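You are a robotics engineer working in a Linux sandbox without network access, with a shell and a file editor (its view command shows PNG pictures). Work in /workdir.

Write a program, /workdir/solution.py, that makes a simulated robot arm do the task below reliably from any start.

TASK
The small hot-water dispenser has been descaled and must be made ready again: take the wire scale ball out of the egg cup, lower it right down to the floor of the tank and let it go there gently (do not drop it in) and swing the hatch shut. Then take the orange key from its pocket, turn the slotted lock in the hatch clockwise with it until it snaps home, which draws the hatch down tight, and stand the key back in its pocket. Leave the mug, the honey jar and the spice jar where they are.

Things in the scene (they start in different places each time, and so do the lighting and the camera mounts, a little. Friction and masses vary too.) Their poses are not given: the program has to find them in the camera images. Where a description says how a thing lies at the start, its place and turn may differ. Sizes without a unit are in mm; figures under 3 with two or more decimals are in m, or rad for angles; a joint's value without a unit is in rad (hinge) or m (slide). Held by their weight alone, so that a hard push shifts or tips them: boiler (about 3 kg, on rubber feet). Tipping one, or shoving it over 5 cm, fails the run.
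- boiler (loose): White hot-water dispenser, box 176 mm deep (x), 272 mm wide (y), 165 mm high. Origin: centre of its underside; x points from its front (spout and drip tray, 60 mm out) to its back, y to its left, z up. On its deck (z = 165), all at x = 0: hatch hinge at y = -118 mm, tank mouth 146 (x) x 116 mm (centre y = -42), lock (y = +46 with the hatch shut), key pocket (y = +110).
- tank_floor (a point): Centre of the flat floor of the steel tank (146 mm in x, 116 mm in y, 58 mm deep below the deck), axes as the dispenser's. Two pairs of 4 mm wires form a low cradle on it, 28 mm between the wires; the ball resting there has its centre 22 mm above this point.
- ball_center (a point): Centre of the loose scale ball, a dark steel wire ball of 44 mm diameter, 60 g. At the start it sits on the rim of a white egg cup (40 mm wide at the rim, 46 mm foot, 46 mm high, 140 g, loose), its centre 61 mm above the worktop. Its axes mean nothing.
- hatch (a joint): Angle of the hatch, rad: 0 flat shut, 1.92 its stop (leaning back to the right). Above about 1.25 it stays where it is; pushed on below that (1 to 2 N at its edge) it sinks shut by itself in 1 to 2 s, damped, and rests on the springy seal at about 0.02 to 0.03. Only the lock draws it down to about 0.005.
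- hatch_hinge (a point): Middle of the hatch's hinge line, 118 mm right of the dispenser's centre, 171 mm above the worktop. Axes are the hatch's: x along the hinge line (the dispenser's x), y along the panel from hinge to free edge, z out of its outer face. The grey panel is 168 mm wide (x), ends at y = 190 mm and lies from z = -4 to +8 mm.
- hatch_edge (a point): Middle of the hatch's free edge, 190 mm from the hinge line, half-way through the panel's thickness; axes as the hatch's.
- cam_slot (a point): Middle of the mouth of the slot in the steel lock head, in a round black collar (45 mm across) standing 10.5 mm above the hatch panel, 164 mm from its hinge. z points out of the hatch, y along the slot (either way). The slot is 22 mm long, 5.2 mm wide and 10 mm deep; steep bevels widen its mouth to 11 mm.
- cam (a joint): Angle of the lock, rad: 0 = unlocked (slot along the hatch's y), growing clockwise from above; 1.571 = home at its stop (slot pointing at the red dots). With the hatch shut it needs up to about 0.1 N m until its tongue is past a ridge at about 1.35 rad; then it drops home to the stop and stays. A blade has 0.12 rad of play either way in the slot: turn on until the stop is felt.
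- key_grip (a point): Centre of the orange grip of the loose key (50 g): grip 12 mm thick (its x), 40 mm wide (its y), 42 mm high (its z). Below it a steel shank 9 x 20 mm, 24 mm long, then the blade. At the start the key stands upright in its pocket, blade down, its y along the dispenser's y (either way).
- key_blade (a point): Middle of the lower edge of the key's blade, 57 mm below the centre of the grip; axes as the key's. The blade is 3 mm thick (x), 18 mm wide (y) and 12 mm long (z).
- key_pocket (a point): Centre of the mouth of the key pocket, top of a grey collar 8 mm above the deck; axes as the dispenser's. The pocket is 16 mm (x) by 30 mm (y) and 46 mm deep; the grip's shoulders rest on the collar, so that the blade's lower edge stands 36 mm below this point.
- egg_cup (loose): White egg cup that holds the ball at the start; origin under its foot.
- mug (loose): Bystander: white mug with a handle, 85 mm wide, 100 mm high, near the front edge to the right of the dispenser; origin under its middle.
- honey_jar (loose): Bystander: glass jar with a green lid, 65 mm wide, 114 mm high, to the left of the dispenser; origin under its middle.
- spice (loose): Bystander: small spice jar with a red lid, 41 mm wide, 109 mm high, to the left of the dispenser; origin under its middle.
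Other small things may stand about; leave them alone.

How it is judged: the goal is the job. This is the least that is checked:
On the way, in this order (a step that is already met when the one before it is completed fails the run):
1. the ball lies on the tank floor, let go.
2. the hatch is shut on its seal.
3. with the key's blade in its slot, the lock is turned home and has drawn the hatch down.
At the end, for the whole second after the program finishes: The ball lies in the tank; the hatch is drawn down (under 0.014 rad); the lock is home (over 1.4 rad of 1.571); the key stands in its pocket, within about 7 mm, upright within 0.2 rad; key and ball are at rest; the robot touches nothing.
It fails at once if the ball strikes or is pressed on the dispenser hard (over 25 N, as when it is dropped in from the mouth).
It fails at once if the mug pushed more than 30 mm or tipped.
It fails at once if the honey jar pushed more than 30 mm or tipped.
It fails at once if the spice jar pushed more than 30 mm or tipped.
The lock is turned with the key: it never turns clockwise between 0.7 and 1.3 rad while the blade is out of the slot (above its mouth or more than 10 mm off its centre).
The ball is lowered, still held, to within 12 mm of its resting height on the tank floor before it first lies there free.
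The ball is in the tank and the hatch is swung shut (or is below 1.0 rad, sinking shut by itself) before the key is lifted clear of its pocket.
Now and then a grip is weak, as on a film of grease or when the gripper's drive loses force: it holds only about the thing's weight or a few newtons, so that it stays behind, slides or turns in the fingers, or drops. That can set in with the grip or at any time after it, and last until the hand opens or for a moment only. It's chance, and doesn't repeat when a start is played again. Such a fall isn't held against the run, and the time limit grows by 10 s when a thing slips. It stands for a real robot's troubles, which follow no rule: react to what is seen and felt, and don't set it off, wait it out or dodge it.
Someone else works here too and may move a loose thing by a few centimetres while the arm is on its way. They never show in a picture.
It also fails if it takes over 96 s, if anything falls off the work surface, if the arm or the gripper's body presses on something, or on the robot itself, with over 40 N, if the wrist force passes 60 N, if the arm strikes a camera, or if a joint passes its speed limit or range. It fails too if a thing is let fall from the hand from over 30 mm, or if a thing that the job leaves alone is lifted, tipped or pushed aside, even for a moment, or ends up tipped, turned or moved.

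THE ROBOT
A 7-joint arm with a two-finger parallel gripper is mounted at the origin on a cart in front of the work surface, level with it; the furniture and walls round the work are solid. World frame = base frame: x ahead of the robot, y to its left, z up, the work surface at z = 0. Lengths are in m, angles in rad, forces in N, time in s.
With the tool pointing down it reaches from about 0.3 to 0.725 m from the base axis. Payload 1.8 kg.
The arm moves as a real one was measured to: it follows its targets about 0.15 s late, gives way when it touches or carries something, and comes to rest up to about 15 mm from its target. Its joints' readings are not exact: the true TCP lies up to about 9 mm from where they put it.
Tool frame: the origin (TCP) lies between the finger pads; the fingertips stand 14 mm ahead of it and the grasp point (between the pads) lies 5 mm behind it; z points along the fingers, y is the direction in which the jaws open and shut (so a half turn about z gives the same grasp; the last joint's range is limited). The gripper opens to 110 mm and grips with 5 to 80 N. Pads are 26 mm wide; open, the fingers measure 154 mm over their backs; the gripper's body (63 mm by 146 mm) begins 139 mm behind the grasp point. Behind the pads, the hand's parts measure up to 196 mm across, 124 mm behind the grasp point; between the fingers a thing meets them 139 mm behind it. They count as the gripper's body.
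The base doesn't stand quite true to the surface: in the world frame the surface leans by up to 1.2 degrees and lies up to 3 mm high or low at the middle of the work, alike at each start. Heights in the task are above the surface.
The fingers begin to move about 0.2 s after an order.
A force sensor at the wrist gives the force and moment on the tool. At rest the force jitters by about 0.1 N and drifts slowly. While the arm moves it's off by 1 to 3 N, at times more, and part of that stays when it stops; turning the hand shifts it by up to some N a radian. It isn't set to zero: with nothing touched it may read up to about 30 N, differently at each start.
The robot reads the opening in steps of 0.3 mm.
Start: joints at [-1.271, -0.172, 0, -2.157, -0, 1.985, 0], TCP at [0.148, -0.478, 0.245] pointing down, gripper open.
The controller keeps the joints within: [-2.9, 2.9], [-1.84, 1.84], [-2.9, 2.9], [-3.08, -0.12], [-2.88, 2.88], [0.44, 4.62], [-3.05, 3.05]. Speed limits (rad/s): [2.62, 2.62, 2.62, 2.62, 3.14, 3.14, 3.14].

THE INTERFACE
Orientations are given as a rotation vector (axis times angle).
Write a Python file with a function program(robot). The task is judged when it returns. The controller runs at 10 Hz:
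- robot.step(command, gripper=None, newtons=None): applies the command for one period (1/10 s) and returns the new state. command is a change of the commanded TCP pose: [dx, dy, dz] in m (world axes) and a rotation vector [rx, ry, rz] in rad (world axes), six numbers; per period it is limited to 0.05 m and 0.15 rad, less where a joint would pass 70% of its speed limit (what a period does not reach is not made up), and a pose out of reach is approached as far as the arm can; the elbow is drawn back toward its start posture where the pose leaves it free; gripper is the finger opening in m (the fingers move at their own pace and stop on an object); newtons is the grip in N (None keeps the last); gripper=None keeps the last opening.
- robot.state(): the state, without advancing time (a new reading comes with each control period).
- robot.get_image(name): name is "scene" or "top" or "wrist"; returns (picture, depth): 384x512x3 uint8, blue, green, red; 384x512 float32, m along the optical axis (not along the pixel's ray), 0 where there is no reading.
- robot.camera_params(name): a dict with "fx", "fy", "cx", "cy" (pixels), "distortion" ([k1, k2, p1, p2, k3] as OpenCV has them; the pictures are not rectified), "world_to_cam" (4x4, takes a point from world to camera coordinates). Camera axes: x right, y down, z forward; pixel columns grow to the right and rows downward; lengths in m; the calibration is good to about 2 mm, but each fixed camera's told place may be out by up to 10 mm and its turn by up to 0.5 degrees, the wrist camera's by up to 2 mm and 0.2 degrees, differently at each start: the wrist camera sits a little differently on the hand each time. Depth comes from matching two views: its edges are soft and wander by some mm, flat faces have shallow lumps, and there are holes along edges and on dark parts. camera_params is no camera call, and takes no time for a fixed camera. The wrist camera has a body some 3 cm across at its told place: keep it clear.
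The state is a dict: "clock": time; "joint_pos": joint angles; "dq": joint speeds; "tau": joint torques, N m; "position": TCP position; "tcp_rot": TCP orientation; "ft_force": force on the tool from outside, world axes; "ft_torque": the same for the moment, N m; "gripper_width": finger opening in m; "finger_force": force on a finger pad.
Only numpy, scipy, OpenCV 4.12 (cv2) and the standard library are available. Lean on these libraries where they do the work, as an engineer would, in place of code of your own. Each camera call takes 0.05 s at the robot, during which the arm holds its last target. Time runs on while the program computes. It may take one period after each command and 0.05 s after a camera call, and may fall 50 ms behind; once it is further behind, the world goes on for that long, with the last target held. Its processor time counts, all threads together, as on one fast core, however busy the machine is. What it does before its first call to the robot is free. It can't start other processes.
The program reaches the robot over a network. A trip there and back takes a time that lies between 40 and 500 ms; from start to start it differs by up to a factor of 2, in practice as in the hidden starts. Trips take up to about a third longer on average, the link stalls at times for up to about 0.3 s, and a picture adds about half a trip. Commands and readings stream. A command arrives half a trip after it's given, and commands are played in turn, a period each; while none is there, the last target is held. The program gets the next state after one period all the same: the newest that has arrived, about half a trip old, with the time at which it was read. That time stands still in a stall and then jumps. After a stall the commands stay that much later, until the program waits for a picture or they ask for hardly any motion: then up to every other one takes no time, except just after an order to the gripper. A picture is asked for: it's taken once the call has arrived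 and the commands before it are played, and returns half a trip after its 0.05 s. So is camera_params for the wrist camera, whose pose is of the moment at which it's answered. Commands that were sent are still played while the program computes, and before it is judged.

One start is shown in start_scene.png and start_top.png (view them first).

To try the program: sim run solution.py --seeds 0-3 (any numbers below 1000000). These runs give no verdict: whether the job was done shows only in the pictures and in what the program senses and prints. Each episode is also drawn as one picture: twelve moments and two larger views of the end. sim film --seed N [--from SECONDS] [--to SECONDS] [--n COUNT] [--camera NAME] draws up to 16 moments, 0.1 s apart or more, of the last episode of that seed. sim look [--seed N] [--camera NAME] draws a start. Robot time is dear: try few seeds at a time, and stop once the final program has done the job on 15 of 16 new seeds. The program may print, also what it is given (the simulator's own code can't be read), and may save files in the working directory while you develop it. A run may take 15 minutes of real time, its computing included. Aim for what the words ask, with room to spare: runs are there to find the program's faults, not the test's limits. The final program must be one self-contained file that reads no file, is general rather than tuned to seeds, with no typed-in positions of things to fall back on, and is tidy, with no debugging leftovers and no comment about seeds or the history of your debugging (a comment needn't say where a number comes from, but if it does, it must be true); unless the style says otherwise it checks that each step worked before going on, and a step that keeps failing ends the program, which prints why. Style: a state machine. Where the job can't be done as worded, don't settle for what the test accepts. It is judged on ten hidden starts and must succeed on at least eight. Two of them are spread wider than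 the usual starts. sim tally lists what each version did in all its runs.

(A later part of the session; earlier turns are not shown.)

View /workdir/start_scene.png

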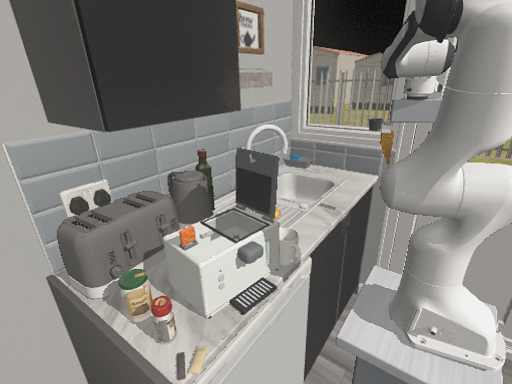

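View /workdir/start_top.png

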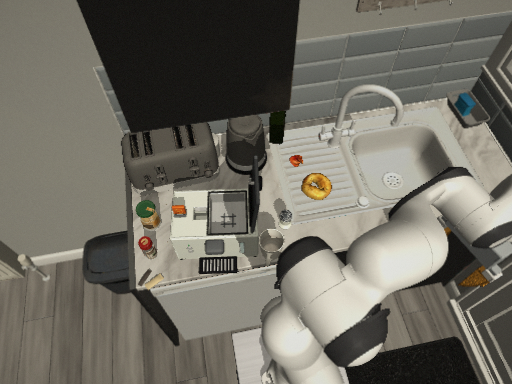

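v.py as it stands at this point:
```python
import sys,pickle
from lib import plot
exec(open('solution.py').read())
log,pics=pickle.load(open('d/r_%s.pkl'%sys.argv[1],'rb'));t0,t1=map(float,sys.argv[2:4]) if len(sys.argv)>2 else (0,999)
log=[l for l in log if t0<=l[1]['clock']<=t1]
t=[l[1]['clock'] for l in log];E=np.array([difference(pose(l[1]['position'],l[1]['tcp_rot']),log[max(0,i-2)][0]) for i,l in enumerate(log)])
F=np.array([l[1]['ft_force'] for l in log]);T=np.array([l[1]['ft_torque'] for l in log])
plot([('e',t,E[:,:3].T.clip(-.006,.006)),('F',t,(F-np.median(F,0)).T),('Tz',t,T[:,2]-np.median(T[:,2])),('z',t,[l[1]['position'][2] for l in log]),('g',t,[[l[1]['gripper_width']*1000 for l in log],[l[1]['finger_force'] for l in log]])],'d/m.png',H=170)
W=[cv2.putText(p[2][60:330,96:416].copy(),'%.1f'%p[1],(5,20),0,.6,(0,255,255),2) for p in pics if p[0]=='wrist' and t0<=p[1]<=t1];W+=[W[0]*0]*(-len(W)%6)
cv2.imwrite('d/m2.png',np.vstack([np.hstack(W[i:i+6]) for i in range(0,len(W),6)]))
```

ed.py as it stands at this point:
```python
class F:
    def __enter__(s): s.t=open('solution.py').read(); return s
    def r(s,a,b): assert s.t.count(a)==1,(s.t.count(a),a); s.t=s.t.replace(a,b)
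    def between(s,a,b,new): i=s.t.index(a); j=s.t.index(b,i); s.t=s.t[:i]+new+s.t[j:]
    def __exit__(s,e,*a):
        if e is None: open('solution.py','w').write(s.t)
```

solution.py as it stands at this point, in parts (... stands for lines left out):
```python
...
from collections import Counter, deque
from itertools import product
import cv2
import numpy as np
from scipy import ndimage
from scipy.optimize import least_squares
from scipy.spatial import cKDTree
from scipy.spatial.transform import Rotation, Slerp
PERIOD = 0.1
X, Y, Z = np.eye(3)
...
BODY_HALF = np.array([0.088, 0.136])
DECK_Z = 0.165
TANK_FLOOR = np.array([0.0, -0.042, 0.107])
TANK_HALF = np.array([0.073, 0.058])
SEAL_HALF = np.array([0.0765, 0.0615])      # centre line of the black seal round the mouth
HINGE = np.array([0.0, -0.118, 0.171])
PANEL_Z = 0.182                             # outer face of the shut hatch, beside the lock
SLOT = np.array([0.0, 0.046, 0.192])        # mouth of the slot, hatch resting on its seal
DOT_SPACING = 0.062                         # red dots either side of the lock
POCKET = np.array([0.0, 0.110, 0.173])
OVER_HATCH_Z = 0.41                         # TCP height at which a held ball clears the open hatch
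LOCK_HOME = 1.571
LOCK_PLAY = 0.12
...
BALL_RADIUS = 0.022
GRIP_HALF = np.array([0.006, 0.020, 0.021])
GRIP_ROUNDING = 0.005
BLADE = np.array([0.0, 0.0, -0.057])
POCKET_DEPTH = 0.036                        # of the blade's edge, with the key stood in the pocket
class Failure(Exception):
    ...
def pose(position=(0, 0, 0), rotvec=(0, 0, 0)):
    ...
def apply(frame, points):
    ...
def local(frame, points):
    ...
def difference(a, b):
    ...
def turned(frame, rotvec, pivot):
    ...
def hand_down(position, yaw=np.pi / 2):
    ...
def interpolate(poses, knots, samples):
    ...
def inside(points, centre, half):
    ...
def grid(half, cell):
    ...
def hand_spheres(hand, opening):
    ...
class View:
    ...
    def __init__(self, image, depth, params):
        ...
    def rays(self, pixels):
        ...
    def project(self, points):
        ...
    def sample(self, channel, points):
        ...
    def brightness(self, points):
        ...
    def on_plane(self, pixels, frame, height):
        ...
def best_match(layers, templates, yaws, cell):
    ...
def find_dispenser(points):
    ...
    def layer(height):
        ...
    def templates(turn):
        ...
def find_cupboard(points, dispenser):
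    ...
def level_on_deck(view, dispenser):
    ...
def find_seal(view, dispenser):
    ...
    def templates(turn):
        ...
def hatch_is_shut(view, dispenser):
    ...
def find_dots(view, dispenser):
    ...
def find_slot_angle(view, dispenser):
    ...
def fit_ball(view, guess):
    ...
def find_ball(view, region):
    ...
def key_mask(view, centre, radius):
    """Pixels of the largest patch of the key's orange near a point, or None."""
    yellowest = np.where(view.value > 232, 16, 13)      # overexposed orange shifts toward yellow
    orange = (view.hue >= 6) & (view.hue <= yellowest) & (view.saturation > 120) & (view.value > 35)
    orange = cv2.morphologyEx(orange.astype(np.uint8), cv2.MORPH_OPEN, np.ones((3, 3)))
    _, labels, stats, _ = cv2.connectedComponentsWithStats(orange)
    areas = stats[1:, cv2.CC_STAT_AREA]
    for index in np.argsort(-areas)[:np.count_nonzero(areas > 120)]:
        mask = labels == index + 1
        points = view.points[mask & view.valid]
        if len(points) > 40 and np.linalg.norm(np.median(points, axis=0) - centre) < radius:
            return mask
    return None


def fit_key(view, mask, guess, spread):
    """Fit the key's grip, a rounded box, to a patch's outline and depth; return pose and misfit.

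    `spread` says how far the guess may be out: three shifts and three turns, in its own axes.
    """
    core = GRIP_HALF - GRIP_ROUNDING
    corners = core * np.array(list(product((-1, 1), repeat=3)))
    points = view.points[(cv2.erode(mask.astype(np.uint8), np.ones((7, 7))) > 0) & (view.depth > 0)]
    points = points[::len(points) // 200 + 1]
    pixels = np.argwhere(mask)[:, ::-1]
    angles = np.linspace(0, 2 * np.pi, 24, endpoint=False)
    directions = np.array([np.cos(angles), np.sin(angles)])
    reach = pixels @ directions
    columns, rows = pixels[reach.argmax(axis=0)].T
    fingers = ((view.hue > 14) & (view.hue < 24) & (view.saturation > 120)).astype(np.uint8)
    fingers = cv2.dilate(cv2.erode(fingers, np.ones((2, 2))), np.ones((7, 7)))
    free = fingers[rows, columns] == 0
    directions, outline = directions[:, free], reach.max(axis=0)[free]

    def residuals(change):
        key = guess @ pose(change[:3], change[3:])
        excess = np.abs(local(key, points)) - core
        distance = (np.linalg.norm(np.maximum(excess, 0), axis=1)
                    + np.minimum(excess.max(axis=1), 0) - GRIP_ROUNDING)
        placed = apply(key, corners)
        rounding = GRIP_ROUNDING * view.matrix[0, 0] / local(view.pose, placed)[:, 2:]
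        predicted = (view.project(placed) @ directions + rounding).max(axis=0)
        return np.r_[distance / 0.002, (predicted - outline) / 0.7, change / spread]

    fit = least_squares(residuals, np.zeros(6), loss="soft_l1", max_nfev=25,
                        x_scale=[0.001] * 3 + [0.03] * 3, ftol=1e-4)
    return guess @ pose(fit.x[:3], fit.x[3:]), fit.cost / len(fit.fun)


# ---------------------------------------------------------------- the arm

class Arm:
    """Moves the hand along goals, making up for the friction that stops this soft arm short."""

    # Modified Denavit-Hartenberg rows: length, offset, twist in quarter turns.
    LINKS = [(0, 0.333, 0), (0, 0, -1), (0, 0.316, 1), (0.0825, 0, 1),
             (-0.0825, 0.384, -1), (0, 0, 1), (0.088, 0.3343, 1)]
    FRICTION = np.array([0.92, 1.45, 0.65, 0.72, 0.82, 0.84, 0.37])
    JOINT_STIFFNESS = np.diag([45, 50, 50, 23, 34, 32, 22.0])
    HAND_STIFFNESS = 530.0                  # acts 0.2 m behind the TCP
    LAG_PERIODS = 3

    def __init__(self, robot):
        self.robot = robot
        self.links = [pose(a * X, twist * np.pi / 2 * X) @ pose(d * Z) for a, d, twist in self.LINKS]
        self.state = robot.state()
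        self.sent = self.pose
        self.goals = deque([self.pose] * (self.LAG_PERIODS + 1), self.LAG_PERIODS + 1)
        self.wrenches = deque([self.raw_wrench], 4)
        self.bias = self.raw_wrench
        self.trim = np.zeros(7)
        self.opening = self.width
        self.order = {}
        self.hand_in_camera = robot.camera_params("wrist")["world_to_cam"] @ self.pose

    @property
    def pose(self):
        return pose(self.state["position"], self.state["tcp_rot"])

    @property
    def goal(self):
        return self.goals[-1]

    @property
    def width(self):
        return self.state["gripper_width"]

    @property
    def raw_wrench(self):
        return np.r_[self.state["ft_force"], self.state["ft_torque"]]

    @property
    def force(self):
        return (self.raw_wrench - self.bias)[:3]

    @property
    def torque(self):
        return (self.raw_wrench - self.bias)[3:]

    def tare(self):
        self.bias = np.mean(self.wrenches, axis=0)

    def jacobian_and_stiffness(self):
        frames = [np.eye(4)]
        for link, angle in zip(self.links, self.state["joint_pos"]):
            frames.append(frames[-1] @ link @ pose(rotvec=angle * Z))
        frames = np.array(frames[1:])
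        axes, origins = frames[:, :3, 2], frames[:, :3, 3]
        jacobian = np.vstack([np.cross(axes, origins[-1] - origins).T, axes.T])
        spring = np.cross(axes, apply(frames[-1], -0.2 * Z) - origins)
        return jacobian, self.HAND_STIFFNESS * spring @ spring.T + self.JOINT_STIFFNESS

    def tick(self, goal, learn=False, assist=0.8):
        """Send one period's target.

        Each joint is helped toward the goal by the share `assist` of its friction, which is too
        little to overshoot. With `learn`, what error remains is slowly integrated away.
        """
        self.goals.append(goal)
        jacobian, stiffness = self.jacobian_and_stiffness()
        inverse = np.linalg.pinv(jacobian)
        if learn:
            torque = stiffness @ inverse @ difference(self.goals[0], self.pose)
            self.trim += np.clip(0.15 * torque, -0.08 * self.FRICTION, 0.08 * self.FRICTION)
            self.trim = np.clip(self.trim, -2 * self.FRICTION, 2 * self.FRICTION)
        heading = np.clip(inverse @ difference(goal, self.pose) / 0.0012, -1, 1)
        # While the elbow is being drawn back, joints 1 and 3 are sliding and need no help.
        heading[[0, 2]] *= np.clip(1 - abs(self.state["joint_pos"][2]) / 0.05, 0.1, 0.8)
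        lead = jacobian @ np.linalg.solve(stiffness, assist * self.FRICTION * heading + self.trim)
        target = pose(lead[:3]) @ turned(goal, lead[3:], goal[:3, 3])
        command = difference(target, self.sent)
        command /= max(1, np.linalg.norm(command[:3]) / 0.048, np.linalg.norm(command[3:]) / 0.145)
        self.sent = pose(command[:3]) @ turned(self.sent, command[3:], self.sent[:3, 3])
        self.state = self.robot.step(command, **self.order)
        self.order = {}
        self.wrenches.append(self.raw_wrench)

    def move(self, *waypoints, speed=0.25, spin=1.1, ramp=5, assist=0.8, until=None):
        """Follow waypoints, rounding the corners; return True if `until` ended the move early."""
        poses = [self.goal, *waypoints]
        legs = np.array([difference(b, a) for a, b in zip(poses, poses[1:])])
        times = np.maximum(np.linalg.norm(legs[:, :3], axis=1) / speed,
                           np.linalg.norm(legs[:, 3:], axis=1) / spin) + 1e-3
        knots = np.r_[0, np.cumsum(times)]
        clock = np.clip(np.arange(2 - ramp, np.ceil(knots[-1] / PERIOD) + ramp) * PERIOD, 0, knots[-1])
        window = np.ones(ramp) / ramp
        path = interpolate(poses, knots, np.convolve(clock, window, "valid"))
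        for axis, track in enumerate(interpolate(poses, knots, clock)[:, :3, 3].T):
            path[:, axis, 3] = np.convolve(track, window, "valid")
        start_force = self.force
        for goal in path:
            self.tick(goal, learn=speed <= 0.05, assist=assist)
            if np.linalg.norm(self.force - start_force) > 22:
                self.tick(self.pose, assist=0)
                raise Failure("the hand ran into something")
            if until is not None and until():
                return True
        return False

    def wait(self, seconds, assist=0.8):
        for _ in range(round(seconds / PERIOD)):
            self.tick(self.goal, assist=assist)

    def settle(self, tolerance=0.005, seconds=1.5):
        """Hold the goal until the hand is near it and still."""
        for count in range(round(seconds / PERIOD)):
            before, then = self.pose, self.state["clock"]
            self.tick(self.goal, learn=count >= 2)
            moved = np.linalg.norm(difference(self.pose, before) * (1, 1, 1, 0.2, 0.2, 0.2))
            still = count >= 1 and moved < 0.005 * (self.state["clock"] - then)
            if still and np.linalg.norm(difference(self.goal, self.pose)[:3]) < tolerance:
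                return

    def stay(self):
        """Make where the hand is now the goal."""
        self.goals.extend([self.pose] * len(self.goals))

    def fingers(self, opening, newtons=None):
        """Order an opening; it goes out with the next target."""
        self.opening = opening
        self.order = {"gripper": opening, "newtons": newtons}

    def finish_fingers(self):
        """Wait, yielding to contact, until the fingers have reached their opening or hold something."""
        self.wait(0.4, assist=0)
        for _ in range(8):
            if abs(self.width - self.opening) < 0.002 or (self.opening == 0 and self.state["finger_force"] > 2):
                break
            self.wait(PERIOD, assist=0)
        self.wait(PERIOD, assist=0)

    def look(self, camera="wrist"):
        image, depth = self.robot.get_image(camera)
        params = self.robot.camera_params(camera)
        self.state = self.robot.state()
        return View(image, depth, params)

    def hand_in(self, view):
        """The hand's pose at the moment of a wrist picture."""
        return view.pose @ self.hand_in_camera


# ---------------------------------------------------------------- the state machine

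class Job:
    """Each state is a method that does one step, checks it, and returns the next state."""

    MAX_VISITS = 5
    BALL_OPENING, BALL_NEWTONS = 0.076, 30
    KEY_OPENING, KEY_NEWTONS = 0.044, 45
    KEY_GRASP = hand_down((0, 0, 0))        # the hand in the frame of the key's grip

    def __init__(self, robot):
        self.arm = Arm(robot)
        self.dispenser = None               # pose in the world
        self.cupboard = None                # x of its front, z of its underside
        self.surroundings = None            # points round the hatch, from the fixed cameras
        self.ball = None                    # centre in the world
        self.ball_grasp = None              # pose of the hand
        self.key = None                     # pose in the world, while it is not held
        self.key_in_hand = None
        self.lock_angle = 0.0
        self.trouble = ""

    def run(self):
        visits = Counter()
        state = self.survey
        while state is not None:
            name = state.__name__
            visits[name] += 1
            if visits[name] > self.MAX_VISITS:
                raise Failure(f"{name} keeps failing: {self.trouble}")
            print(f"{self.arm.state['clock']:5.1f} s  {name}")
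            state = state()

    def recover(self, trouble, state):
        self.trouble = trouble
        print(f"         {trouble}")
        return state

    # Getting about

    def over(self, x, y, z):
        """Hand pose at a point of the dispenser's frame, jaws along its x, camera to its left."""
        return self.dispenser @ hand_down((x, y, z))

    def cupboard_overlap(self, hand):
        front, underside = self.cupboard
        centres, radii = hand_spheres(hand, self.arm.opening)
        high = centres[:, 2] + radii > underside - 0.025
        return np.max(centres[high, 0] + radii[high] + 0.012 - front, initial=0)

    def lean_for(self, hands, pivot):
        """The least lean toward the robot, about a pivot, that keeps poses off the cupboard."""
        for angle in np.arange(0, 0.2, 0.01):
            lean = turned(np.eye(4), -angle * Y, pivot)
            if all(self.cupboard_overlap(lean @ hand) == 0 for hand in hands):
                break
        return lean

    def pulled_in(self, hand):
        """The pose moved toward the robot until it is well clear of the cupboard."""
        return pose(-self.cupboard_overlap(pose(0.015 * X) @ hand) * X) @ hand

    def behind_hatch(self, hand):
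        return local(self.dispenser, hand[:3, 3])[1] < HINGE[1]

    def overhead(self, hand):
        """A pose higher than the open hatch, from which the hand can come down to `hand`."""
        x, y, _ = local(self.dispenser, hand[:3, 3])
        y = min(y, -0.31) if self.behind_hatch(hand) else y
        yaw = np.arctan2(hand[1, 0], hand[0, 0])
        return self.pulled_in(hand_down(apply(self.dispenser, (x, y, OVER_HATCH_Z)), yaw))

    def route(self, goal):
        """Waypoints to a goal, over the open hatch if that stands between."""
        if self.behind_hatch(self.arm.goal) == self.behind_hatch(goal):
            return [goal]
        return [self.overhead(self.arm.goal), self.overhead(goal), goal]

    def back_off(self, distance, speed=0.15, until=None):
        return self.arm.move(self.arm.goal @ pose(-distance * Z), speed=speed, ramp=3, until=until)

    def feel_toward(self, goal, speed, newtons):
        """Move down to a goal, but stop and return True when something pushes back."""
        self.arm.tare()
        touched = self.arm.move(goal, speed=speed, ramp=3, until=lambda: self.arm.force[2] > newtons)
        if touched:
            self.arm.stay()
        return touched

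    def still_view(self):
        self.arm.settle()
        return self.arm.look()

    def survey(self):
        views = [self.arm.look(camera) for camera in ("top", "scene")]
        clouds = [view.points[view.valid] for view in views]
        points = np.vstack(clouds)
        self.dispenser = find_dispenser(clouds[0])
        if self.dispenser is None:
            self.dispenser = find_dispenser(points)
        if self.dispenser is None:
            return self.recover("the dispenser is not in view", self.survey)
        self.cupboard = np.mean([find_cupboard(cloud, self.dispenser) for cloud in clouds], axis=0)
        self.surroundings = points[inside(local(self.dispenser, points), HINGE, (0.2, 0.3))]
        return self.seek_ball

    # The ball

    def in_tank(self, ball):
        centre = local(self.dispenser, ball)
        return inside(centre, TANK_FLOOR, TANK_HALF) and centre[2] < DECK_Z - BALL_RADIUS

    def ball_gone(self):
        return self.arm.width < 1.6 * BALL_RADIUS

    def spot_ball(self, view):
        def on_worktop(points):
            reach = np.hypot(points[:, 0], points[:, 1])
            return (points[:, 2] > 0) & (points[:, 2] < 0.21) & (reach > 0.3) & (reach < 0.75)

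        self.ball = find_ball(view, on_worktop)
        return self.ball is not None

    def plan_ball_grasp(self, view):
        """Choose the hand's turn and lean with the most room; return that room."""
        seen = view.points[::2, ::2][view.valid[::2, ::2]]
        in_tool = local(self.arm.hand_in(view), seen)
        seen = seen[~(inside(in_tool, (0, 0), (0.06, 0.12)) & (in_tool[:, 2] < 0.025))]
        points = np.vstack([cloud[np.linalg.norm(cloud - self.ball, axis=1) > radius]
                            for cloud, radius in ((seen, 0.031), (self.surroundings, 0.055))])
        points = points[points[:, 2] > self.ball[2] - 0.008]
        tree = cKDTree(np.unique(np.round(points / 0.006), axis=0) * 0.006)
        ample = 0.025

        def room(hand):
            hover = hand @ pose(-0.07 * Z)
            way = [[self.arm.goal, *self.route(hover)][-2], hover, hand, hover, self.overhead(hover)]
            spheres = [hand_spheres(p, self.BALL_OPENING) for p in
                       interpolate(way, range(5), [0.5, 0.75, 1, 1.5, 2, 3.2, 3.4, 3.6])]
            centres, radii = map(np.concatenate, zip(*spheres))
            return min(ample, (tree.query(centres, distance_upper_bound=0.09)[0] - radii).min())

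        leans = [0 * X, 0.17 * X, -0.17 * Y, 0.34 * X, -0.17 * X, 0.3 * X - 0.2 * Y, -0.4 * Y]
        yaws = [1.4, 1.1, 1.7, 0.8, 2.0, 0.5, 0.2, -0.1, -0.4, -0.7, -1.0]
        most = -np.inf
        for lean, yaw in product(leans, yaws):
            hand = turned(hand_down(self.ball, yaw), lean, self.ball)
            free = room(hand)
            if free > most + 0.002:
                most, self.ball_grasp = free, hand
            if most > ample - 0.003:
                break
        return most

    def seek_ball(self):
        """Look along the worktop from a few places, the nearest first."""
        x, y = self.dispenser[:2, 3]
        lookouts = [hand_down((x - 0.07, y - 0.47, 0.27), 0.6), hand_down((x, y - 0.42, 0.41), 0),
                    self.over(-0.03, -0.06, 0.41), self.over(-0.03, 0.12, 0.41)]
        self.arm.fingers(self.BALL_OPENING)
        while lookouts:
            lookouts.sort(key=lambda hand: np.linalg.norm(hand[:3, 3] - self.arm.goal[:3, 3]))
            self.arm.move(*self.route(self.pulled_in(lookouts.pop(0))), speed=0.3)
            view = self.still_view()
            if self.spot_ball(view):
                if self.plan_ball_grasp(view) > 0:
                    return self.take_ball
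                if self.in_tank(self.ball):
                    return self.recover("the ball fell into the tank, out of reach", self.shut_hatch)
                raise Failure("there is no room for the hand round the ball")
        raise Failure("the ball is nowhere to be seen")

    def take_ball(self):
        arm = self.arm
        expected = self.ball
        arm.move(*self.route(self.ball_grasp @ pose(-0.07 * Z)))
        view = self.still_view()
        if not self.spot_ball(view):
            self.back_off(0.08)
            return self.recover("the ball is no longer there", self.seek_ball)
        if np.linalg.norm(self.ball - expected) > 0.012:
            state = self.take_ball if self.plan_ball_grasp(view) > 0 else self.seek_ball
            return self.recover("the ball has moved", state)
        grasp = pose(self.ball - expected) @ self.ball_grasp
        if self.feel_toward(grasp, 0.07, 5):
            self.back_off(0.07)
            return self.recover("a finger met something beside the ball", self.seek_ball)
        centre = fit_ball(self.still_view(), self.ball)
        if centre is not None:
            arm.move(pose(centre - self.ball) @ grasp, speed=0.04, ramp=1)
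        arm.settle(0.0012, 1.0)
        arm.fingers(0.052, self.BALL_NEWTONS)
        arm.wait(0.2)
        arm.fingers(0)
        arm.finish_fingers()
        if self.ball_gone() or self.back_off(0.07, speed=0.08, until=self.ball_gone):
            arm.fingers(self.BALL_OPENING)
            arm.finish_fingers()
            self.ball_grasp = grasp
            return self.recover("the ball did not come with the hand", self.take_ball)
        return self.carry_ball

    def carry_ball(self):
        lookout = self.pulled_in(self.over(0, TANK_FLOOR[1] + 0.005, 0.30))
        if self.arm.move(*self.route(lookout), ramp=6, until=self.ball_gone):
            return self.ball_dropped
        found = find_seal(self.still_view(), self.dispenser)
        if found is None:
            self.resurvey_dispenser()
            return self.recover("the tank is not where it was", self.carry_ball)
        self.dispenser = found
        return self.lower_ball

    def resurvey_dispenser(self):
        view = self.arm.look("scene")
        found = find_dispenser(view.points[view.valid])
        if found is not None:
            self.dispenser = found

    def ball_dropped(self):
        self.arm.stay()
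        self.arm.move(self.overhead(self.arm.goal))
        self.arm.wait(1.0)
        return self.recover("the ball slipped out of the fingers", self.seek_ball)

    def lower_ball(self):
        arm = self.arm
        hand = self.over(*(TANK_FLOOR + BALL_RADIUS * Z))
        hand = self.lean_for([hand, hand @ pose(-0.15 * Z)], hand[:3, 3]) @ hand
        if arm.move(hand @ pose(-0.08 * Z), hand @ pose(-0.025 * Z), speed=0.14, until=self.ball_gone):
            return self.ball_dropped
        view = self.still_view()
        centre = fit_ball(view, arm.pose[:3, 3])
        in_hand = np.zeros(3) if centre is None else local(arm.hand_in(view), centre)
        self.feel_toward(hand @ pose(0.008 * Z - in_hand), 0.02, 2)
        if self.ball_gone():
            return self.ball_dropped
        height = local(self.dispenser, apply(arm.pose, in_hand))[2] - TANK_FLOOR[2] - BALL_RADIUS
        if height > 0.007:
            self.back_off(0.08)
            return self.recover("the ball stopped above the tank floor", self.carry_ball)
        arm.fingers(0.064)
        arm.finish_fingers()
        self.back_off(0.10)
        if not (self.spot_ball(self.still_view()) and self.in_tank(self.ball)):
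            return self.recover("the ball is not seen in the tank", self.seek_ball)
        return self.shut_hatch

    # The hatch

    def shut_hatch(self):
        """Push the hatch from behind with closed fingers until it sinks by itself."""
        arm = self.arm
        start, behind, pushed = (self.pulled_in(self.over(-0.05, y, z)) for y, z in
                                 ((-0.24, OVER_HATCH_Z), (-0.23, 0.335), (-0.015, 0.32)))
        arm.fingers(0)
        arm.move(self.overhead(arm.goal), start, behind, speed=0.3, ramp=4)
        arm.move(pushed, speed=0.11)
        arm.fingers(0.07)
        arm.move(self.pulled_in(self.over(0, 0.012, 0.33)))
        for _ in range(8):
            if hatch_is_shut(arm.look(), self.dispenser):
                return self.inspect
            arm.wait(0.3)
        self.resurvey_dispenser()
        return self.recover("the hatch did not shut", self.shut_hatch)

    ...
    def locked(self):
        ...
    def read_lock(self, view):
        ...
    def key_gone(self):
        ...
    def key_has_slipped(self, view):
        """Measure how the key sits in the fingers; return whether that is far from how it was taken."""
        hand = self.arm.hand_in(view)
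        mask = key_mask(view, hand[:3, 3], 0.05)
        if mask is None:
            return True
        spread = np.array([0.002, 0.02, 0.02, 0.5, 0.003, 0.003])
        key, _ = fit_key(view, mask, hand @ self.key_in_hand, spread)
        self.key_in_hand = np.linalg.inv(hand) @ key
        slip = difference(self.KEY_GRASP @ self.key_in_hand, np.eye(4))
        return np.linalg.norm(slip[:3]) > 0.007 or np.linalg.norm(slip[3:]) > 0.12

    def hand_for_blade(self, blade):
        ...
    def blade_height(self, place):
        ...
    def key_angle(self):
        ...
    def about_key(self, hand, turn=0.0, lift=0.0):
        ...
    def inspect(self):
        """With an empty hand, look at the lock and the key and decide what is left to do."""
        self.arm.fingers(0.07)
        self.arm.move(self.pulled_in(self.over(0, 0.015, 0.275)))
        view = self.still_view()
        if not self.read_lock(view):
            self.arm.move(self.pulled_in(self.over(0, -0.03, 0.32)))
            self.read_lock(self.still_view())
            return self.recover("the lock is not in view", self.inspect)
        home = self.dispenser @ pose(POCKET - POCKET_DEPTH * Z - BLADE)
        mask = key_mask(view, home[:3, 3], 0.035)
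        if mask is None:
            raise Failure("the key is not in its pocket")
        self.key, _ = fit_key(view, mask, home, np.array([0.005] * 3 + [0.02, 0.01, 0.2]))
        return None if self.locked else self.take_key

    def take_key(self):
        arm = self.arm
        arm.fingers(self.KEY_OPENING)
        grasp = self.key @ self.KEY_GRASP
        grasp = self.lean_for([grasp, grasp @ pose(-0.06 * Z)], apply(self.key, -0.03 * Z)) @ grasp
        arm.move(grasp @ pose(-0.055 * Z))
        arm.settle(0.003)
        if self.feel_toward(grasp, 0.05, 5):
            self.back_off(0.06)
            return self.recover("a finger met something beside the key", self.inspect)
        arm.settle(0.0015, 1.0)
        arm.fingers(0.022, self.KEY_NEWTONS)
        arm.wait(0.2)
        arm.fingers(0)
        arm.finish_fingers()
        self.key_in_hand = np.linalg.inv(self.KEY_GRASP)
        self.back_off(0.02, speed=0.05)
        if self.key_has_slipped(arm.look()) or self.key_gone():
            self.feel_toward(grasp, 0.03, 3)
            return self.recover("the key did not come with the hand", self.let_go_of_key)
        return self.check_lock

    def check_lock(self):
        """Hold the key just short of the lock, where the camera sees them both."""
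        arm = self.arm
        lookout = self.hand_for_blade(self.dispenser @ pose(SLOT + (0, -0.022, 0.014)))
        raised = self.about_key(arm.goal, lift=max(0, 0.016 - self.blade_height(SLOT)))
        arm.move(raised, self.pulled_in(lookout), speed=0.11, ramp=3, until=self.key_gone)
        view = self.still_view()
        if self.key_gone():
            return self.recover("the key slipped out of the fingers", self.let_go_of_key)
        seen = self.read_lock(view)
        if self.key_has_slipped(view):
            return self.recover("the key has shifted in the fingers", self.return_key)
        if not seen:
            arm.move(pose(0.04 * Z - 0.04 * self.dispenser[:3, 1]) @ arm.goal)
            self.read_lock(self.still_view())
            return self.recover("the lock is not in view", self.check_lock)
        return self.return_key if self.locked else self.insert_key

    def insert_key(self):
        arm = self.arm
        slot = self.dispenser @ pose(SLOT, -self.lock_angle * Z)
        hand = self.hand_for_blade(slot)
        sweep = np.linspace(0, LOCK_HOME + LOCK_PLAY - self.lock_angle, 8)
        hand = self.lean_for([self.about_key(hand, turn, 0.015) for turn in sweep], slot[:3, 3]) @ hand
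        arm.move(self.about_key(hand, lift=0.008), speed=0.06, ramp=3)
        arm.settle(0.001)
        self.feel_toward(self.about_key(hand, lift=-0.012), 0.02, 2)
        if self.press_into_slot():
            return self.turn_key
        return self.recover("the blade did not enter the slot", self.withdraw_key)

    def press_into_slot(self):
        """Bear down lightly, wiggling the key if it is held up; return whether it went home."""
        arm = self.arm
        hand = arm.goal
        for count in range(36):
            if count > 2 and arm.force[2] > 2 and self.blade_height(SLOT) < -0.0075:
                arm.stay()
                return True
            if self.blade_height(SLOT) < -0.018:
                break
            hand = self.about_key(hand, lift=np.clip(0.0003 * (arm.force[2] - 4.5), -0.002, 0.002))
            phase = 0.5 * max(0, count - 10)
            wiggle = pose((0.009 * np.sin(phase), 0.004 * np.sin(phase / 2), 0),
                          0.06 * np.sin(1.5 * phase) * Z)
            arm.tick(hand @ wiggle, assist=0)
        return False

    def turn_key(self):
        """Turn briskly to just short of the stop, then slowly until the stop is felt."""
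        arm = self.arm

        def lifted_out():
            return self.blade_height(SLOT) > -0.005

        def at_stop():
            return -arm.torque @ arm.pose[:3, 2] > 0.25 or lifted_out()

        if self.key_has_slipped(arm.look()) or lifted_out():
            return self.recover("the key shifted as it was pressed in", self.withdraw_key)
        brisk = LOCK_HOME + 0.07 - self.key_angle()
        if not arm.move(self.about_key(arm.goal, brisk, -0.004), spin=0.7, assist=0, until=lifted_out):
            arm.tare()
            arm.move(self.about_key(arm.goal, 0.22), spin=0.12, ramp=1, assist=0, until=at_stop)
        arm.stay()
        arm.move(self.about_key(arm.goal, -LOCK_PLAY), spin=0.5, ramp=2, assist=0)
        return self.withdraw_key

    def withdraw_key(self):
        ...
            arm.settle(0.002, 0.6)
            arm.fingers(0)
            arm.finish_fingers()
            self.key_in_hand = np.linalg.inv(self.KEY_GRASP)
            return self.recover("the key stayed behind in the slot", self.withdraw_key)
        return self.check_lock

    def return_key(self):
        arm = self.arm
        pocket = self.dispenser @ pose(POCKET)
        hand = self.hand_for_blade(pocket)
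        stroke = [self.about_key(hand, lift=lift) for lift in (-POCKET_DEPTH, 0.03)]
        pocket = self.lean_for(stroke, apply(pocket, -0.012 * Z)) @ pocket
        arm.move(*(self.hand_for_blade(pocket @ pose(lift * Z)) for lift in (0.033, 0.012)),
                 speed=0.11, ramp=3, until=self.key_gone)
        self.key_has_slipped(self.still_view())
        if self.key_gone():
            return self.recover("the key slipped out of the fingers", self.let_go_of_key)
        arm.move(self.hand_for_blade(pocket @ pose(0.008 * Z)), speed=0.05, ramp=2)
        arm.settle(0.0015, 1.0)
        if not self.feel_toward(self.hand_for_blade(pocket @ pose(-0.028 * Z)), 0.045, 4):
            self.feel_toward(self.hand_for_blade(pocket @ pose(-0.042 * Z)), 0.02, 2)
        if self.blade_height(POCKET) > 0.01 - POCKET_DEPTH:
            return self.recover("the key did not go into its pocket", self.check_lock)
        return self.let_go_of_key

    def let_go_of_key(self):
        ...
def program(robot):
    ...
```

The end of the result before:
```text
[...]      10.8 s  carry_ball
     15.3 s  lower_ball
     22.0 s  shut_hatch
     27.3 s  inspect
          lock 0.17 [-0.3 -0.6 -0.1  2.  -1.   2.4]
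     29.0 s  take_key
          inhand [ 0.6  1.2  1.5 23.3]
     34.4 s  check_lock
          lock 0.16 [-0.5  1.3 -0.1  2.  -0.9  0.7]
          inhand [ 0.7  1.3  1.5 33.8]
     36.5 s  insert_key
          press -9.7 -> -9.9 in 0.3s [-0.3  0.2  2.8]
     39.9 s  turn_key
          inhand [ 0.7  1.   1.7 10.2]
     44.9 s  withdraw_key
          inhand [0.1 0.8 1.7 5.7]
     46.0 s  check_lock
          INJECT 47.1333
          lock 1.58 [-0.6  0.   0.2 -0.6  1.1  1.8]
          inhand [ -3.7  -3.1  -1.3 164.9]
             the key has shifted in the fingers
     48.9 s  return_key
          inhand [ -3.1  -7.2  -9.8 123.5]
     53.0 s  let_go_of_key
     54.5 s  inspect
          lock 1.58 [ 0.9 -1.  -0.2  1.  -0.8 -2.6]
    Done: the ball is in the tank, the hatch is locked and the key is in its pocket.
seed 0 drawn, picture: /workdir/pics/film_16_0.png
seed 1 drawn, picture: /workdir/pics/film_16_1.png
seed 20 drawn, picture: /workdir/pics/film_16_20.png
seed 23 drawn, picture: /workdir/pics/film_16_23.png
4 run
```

```bash
cd /workdir; sim film --seed 0 --from 11 --to 13.2 --n 8 --camera scene; sim film --seed 20 --from 35.2 --to 38.2 --n 8 --camera wrist; ls -t pics/part*; python3 - <<'E'
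import cv2,numpy as np,glob
a=[cv2.imread('pics/film_16_%d.png'%s)[675:] for s in (0,20)]
b=[cv2.imread(sorted(glob.glob('pics/part_*_%d.png'%s))[-1]) for s in (0,20)];b=[cv2.resize(i,(1200,i.shape[0]*1200//i.shape[1])) for i in b]
cv2.imwrite('d/m3.png',np.vstack([b[0],b[1],a[1]]))
E
python3 v.py 2467 10 19
```

View /workdir/d/m3.png

View /workdir/d/m2.png

```text
picture: /workdir/pics/part_1_0.png
picture: /workdir/pics/part_2_20.png
pics/part_2_20.png
pics/part_1_0.png
pics/part_0_14.png
```

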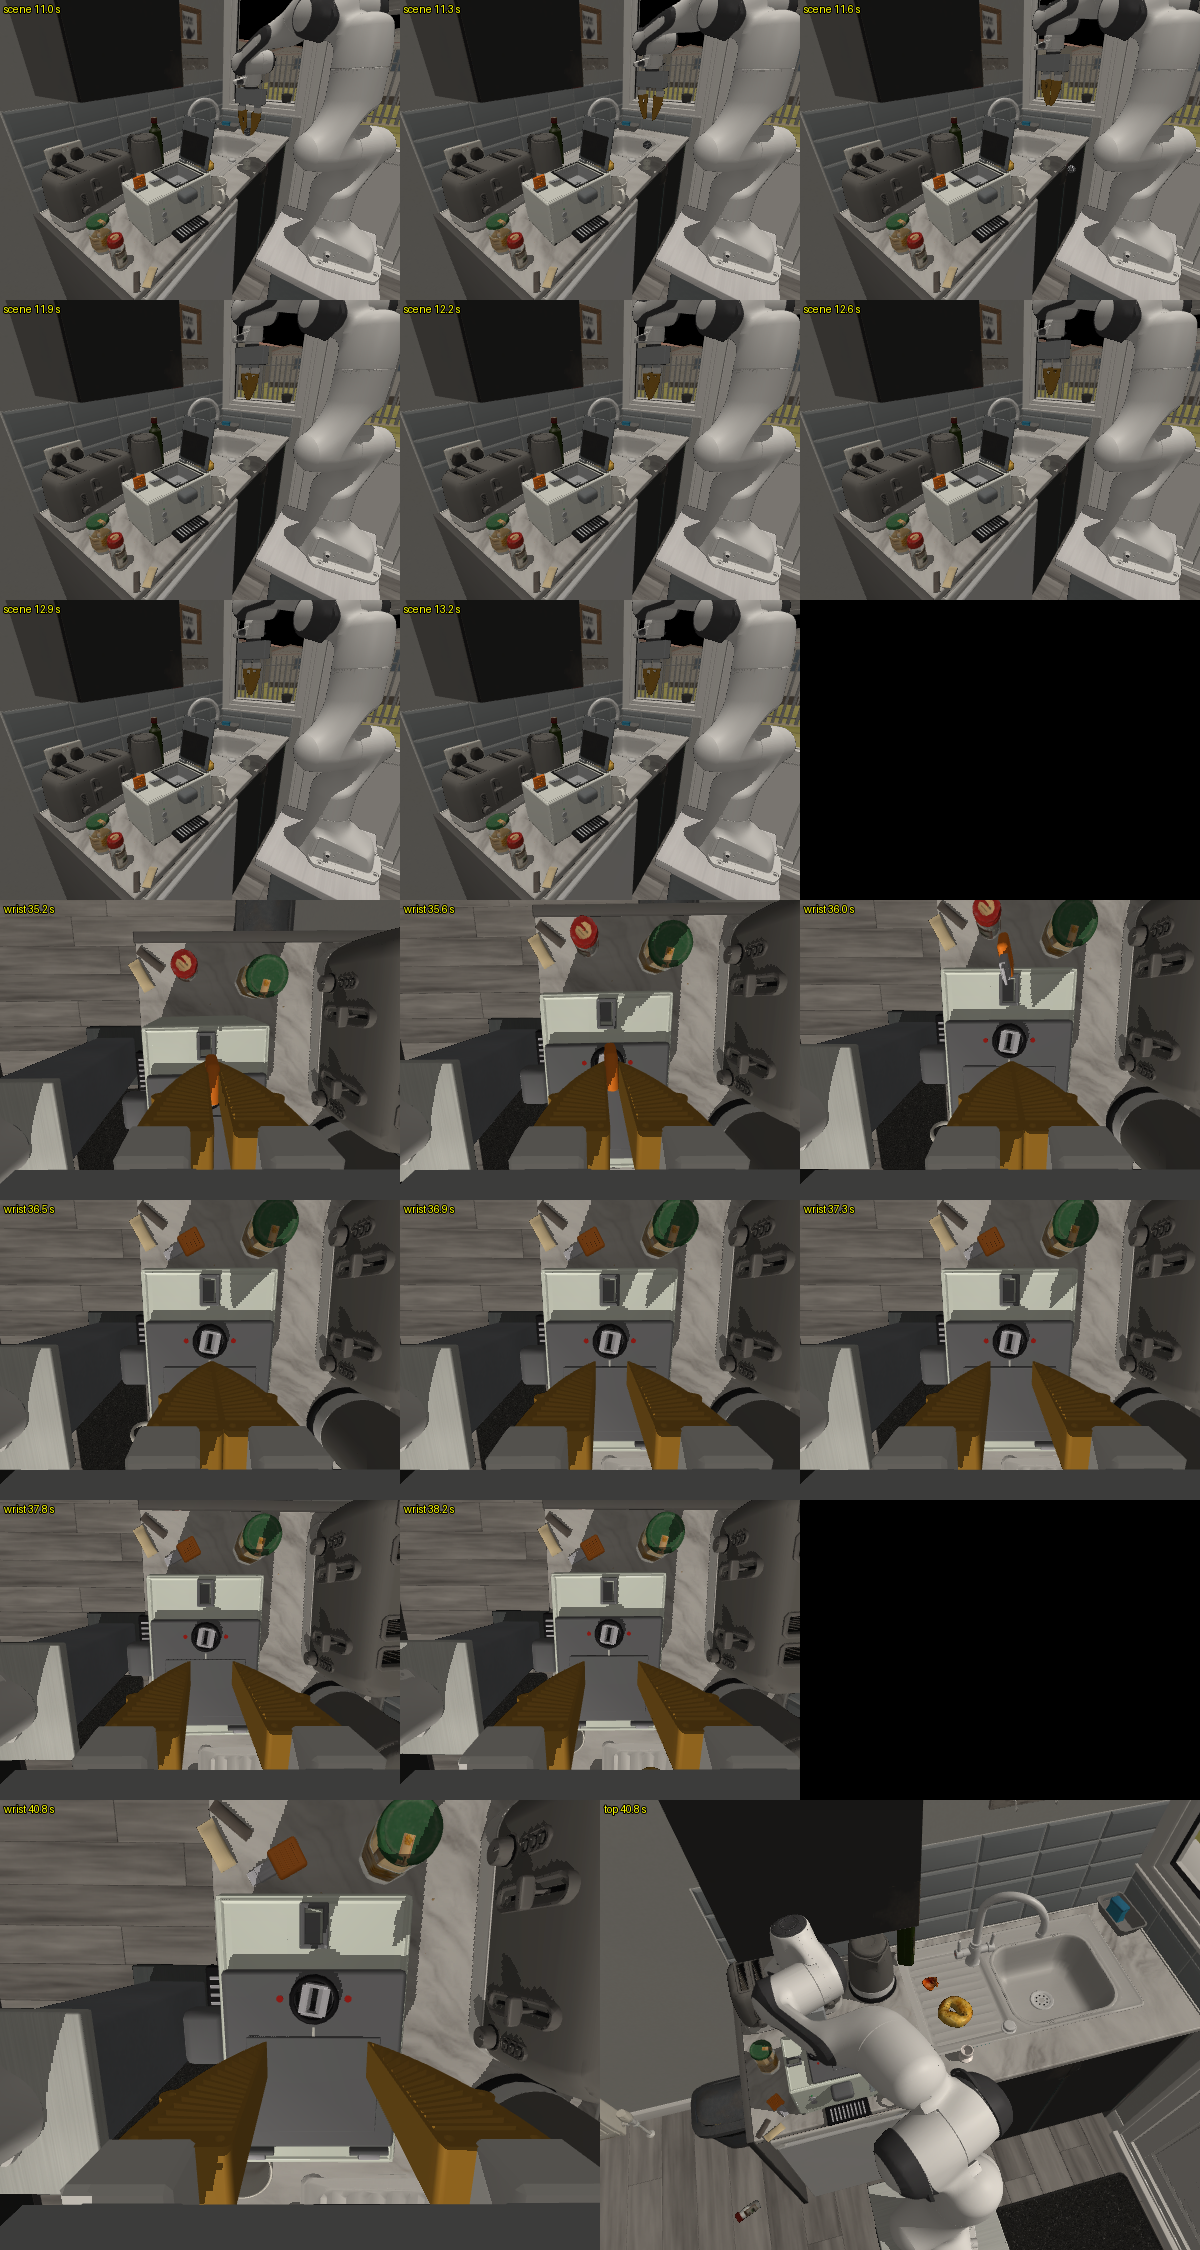

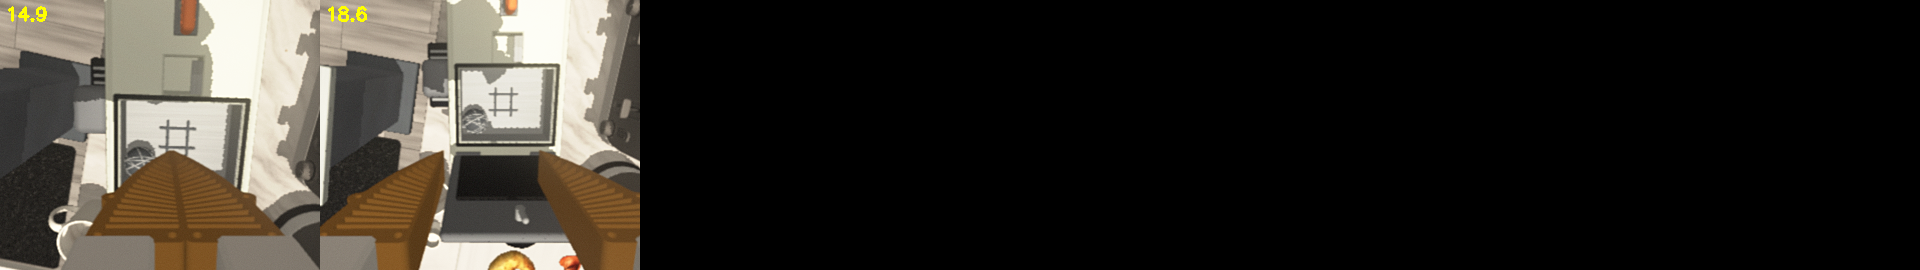

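```bash
cd /workdir; python3 - <<'E'
from ed import F
with F() as f:
    f.r("""cv2.MORPH_OPEN, np.ones((3, 3)))
""","""cv2.MORPH_OPEN, np.ones((3, 3)))
    # Put the outline at half the colour's strength, so that the background does not shift it.
    chroma = cv2.subtract(view.image[..., 2], view.image[..., 0])
    orange[(chroma < 0.5 * cv2.dilate(chroma, None)) & (cv2.erode(orange, None) == 0)] = 0
""")
    f.r("(view.saturation > 120) & (view.value > 35)","(view.saturation > 90) & (view.value > 30)")
    f.r("MAX_VISITS = 5","MAX_VISITS = 6")
    f.r("0.044, 45","0.044, 35")
    f.r('''        self.arm.tare()
        touched = self.arm.move(goal, speed=speed, ramp=3, until=lambda: self.arm.force[2] > newtons)
''','''        pushes = deque([0.0], 2)

        def pushed_back():
            pushes.append(self.arm.force[2])
            return pushes[1] > newtons and sum(pushes) > 1.6 * newtons

        self.arm.tare()
        touched = self.arm.move(goal, speed=speed, ramp=3, until=pushed_back)
''')
    f.r('''    def plan_ball_grasp(self, view):
        """Choose the hand's turn and lean with the most room; return that room."""''','''    def plan_ball_grasp(self, view, preferred=None):
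        """Choose a turn and lean of the hand that leave it room; return that room."""''')
    f.r('''        leans = [0 * X''','''        if preferred is not None and room(preferred) > ample / 2:
            self.ball_grasp = preferred
            return room(preferred)
        leans = [0 * X''')
    f.r('''        most = -np.inf
''','''        most, self.ball_grasp = -np.inf if preferred is None else room(preferred), preferred
''')
    f.between("                if self.plan_ball_grasp(view) > 0:","                raise Failure(\"there is no room",'''                if self.in_tank(self.ball):
                    return self.recover("the ball has fallen into the tank", self.check_tank)
                if self.plan_ball_grasp(view) > 0:
                    return self.take_ball
''')
    f.between("        if np.linalg.norm(self.ball - expected) > 0.012:","        arm.settle(0.0012",'''        grasp = pose(self.ball - expected) @ self.ball_grasp
        if self.plan_ball_grasp(view, grasp) <= 0:
            self.back_off(0.08)
            return self.recover("something stands close by the ball", self.seek_ball)
        if self.ball_grasp is not grasp or np.linalg.norm(self.ball - expected) > 0.012:
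            return self.recover("the ball or a thing near it has moved", self.take_ball)
        blocked = self.feel_toward(grasp, 0.07, 4)
        seen = not blocked and self.spot_ball(self.still_view())
        if not seen or np.linalg.norm(self.ball - grasp[:3, 3]) > 0.01:
            self.back_off(0.07)
            return self.recover("the ball is not between the fingers", self.take_ball)
        arm.move(pose(self.ball - grasp[:3, 3]) @ grasp, speed=0.04, ramp=1)
''')
    f.r("        expected = self.ball\n","        expected = self.ball_grasp[:3, 3]\n")
    f.r("            self.ball_grasp = grasp\n","")
    f.r("if height > 0.007:","if height > 0.006:")
    f.between("        if not (self.spot_ball(self.still_view()) and self.in_tank","    # The hatch\n",'''        return self.check_tank

    def check_tank(self):
        view = self.still_view()
        found = find_seal(view, self.dispenser)
        if found is not None:
            self.dispenser = found
        if self.spot_ball(view) and self.in_tank(self.ball):
            return self.shut_hatch
        return self.recover("the ball is not seen in the tank", self.seek_ball)

''')
    f.r("((-0.24, OVER_HATCH_Z), (-0.23, 0.335)","((-0.255, OVER_HATCH_Z), (-0.25, 0.335)")
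    f.between("        self.key, _ = fit_key(view, mask, home","    def insert_key",'''        self.key = fit_key(view, mask, home, np.array([0.005] * 3 + [0.05, 0.02, 0.2]))
        offset = difference(self.key, home)
        if np.linalg.norm(offset[:3]) > 0.006 or np.linalg.norm(offset[3:5]) > 0.12:
            return self.recover("the key does not stand true in its pocket", self.take_key)
        return None if self.locked else self.take_key

    def close_on_key(self):
        self.arm.settle(0.0015, 1.0)
        self.arm.fingers(0.022, self.KEY_NEWTONS)
        self.arm.wait(0.2)
        self.arm.fingers(0)
        self.arm.finish_fingers()
        self.key_in_hand = np.linalg.inv(self.KEY_GRASP)

    def key_stands_on_hatch(self):
        """Whether the key between the fingers stands upright on the panel or in the slot."""
        upright = (self.arm.pose @ self.key_in_hand)[2, 2] > np.cos(0.22)
        return upright and -0.018 < self.blade_height(SLOT) < -0.006 and not self.key_gone()

    def regrip_key(self):
        """Take a fresh grip on the standing key, the fingers near enough to keep it from falling."""
        grasp = self.arm.pose @ self.key_in_hand @ self.KEY_GRASP
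        self.arm.fingers(0.026)
        self.arm.finish_fingers()
        self.feel_toward(grasp, 0.04, 4)
        self.close_on_key()

    def take_key(self):
        arm = self.arm
        arm.fingers(self.KEY_OPENING)
        grasp = self.key @ self.KEY_GRASP
        grasp = self.lean_for([grasp, grasp @ pose(-0.06 * Z)], apply(self.key, -0.03 * Z)) @ grasp
        arm.move(grasp @ pose(-0.055 * Z))
        if key_mask(self.still_view(), apply(self.key, GRIP_HALF[2] * Z), 0.01) is None:
            return self.recover("the key is no longer where it was", self.inspect)
        if self.feel_toward(grasp, 0.05, 4):
            self.back_off(0.06)
            return self.recover("a finger met something beside the key", self.inspect)
        self.close_on_key()
        self.back_off(0.02, speed=0.05)
        if self.key_has_slipped(arm.look()) or self.key_gone():
            self.feel_toward(grasp, 0.03, 3)
            return self.recover("the key did not come with the hand", self.let_go_of_key)
        return self.check_lock

    def carry_key(self, *waypoints):
        """Raise the blade clear of the lock, then follow waypoints; return the view from there."""
        raised = self.about_key(self.arm.goal, lift=max(0, 0.013 - self.blade_height(SLOT)))
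        self.arm.move(raised, *waypoints, speed=0.11, ramp=3, until=self.key_gone)
        return self.still_view()

    def check_lock(self):
        """Hold the key over the panel just short of the lock, where the camera sees them both."""
        arm = self.arm
        lookout = self.hand_for_blade(self.dispenser @ pose(SLOT + (0, -0.036, 0.011)))
        view = self.carry_key(self.pulled_in(lookout))
        if self.key_gone():
            return self.recover("the key slipped out of the fingers", self.let_go_of_key)
        seen = self.read_lock(view)
        if self.key_has_slipped(view):
            if not self.key_stands_on_hatch():
                return self.recover("the key has shifted in the fingers", self.return_key)
            self.regrip_key()
            return self.recover("the key slid down onto the hatch", self.lift_key)
        if not seen:
            arm.move(pose(0.04 * Z - 0.04 * self.dispenser[:3, 1]) @ arm.goal)
            self.read_lock(self.still_view())
            return self.recover("the lock is not in view", self.check_lock)
        return self.return_key if self.locked else self.insert_key

''')
    f.between("        if self.press_into_slot():","    def press_into_slot",'''        self.press_into_slot()
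        slipped = self.key_has_slipped(arm.look())
        if not self.key_stands_on_hatch():
            return self.recover("the blade did not enter the slot", self.lift_key)
        if slipped:
            self.regrip_key()
            return self.recover("the key shifted as it was pressed in", self.turn_key)
        return self.turn_key

''')
    f.between('''        """Bear down lightly''',"            hand = self.about_key(hand, lift=np.clip",'''        """Bear down lightly, wiggling the key if it is held up, until it is on the slot's floor."""
        arm = self.arm
        hand = arm.goal
        for count in range(36):
            depth = -self.blade_height(SLOT)
            if depth > 0.016 or (depth > 0.0075 and arm.force[2] > 2 and count > 2):
                break
''')
    f.r('''            arm.tick(hand @ wiggle, assist=0)
        return False
''','''            arm.tick(hand @ wiggle, assist=0)
        arm.stay()
''')
    f.between("        if self.key_has_slipped(arm.look()) or lifted_out():","        brisk =","")
    f.between("        return self.withdraw_key\n\n    def withdraw_key","    def return_key",'''        return self.lift_key

    def lift_key(self):
        arm = self.arm
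        arm.stay()
        arm.move(self.about_key(arm.goal, lift=0.018), speed=0.04, ramp=3)
        arm.wait(0.2)
        if self.key_has_slipped(arm.look()) and self.key_stands_on_hatch():
            self.regrip_key()
            return self.recover("the key stayed behind", self.lift_key)
        return self.check_lock

''')
    f.between("        arm.move(*(self.hand_for_blade(pocket","        if self.key_gone():",'''        approach = [self.hand_for_blade(pocket @ pose(lift * Z)) for lift in (0.032, 0.012)]
        self.key_has_slipped(self.carry_key(*approach))
''')
    f.r("key, _ = fit_key","key = fit_key")
    f.r(", fit.cost / len(fit.fun)","")
    f.r("outline and depth; return pose and misfit.","outline and depth; return its pose.")
E
cat > inj.py <<'E'

_p2=program
def program(robot):
    plan=PLAN[int(abs(robot.state()['ft_force'][0])*1000)]
    def before(name,visit,fn):
        orig=getattr(Job,name);n=[0]
        def wrap(j):
            n[0]+=1
            if n[0]==visit:
                print('      INJECT',name);r=fn(j)
                if r: return r
            return orig(j)
        wrap.__name__=name;setattr(Job,name,wrap)
    def shiftD(x,y,a=0):
        def f(j):
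            T=j.dispenser@pose((x,y,0),a*Z)@np.linalg.inv(j.dispenser);j.dispenser=T@j.dispenser
            if j.key is not None: j.key=T@j.key
        return f
    def shiftB(j): j.ball_grasp=pose((-.02,-.025,0))@j.ball_grasp
    def putdown(j):
        a=j.arm;h=pose((0,.09,0))@a.goal;a.move(h);h=h.copy();h[2,3]=.035;a.move(h,speed=.1);a.wait(.3);a.fingers(.07);a.finish_fingers();return j.ball_dropped
    def loose(j): j.arm.order=dict(gripper=.0128);j.arm.wait(.4,assist=0)
    def slide(j):
        j.carry_key(j.pulled_in(j.hand_for_blade(j.dispenser@pose(SLOT+(0,-.036,.011)))));loose(j)
    if plan==1:
        before('take_ball',1,shiftB);before('carry_ball',1,putdown);before('carry_ball',2,shiftD(-.02,.025,.08));before('take_key',1,shiftD(-.02,.02))
    if plan==2:
        before('inspect',1,shiftD(-.02,.03,-.08));before('check_lock',1,slide);before('lift_key',2,loose)
    if plan==3:
        before('insert_key',1,shiftD(.001,.004));before('return_key',1,shiftD(0,.012))
    _p2(robot)
E
{ cat solution.py hook.py; echo "PLAN={8122:1,17659:2,21670:3}"; cat inj.py; } > devi.py; sim run devi.py --seeds 0,20,23
```

```text
seed 0: ran (7.43 s, 0.24 s of it while the program computed)
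  peaks (forces smoothed over 0.04 s; joint_speed as a share of its limit): {'wrist_N': 1.23, 'joint_speed': 0.41}
  printed:
    d/r_8122.pkl
      0.0 s  survey
      0.3 s  seek_ball
          room 0.025 [ 414.9 -382.7   58.7] yaw 1.4 [   0.   -0. -100.] D [ 500.  150. -200.] [622.3 466.9]
      3.7 s  take_ball
          INJECT take_ball
    Traceback (most recent call last):
      File "/workdir/devi.py", line 1076, in program
        try: _program(robot)
             ~~~~~~~~^^^^^^^
      File "/workdir/devi.py", line 1051, in program
        Job(robot).run()
        ~~~~~~~~~~~~~~^^
      File "/workdir/devi.py", line 579, in run
        state = state()
      File "/workdir/devi.py", line 1091, in wrap
        return orig(j)
      File "/workdir/devi.py", line 738, in take_ball
        if self.plan_ball_grasp(view, grasp) <= 0:
           ~~~~~~~~~~~~~~~~~~~~^^^^^^^^^^^^^
    TypeError: program.<locals>.p2() takes 2 positional arguments but 3 were given
seed 20: ran (7.36 s, 0.23 s of it while the program computed)
  peaks (forces smoothed over 0.04 s; joint_speed as a share of its limit): {'wrist_N': 1.11, 'joint_speed': 0.28}
  printed:
    d/r_17659.pkl
      0.0 s  survey
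      0.3 s  seek_ball
          room 0.025 [ 455.5 -240.4   56.1] yaw 1.4 [   0.   -0. -100.] D [480. 160. -40.] [618.5 472.1]
      3.7 s  take_ball
    Traceback (most recent call last):
      File "/workdir/devi.py", line 1076, in program
        try: _program(robot)
             ~~~~~~~~^^^^^^^
      File "/workdir/devi.py", line 1051, in program
        Job(robot).run()
        ~~~~~~~~~~~~~~^^
      File "/workdir/devi.py", line 579, in run
        state = state()
      File "/workdir/devi.py", line 738, in take_ball
        if self.plan_ball_grasp(view, grasp) <= 0:
           ~~~~~~~~~~~~~~~~~~~~^^^^^^^^^^^^^
    TypeError: program.<locals>.p2() takes 2 positional arguments but 3 were given
seed 23: ran (7.62 s, 0.33 s of it while the program computed)
  peaks (forces smoothed over 0.04 s; joint_speed as a share of its limit): {'wrist_N': 1.18, 'joint_speed': 0.23}
  printed:
    d/r_21670.pkl
      0.0 s  survey
      0.4 s  seek_ball
          room 0.025 [ 454.4 -153.8   57.6] yaw 1.4 [   0.   -0. -100.] D [500. 195. 160.] [619.6 466.1]
      3.9 s  take_ball
    Traceback (most recent call last):
      File "/workdir/devi.py", line 1076, in program
        try: _program(robot)
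             ~~~~~~~~^^^^^^^
      File "/workdir/devi.py", line 1051, in program
        Job(robot).run()
        ~~~~~~~~~~~~~~^^
      File "/workdir/devi.py", line 579, in run
        state = state()
      File "/workdir/devi.py", line 738, in take_ball
        if self.plan_ball_grasp(view, grasp) <= 0:
           ~~~~~~~~~~~~~~~~~~~~^^^^^^^^^^^^^
    TypeError: program.<locals>.p2() takes 2 positional arguments but 3 were given
seed 0 drawn, picture: /workdir/pics/film_19_0.png
seed 20 drawn, picture: /workdir/pics/film_19_20.png
seed 23 drawn, picture: /workdir/pics/film_19_23.png
3 run
```

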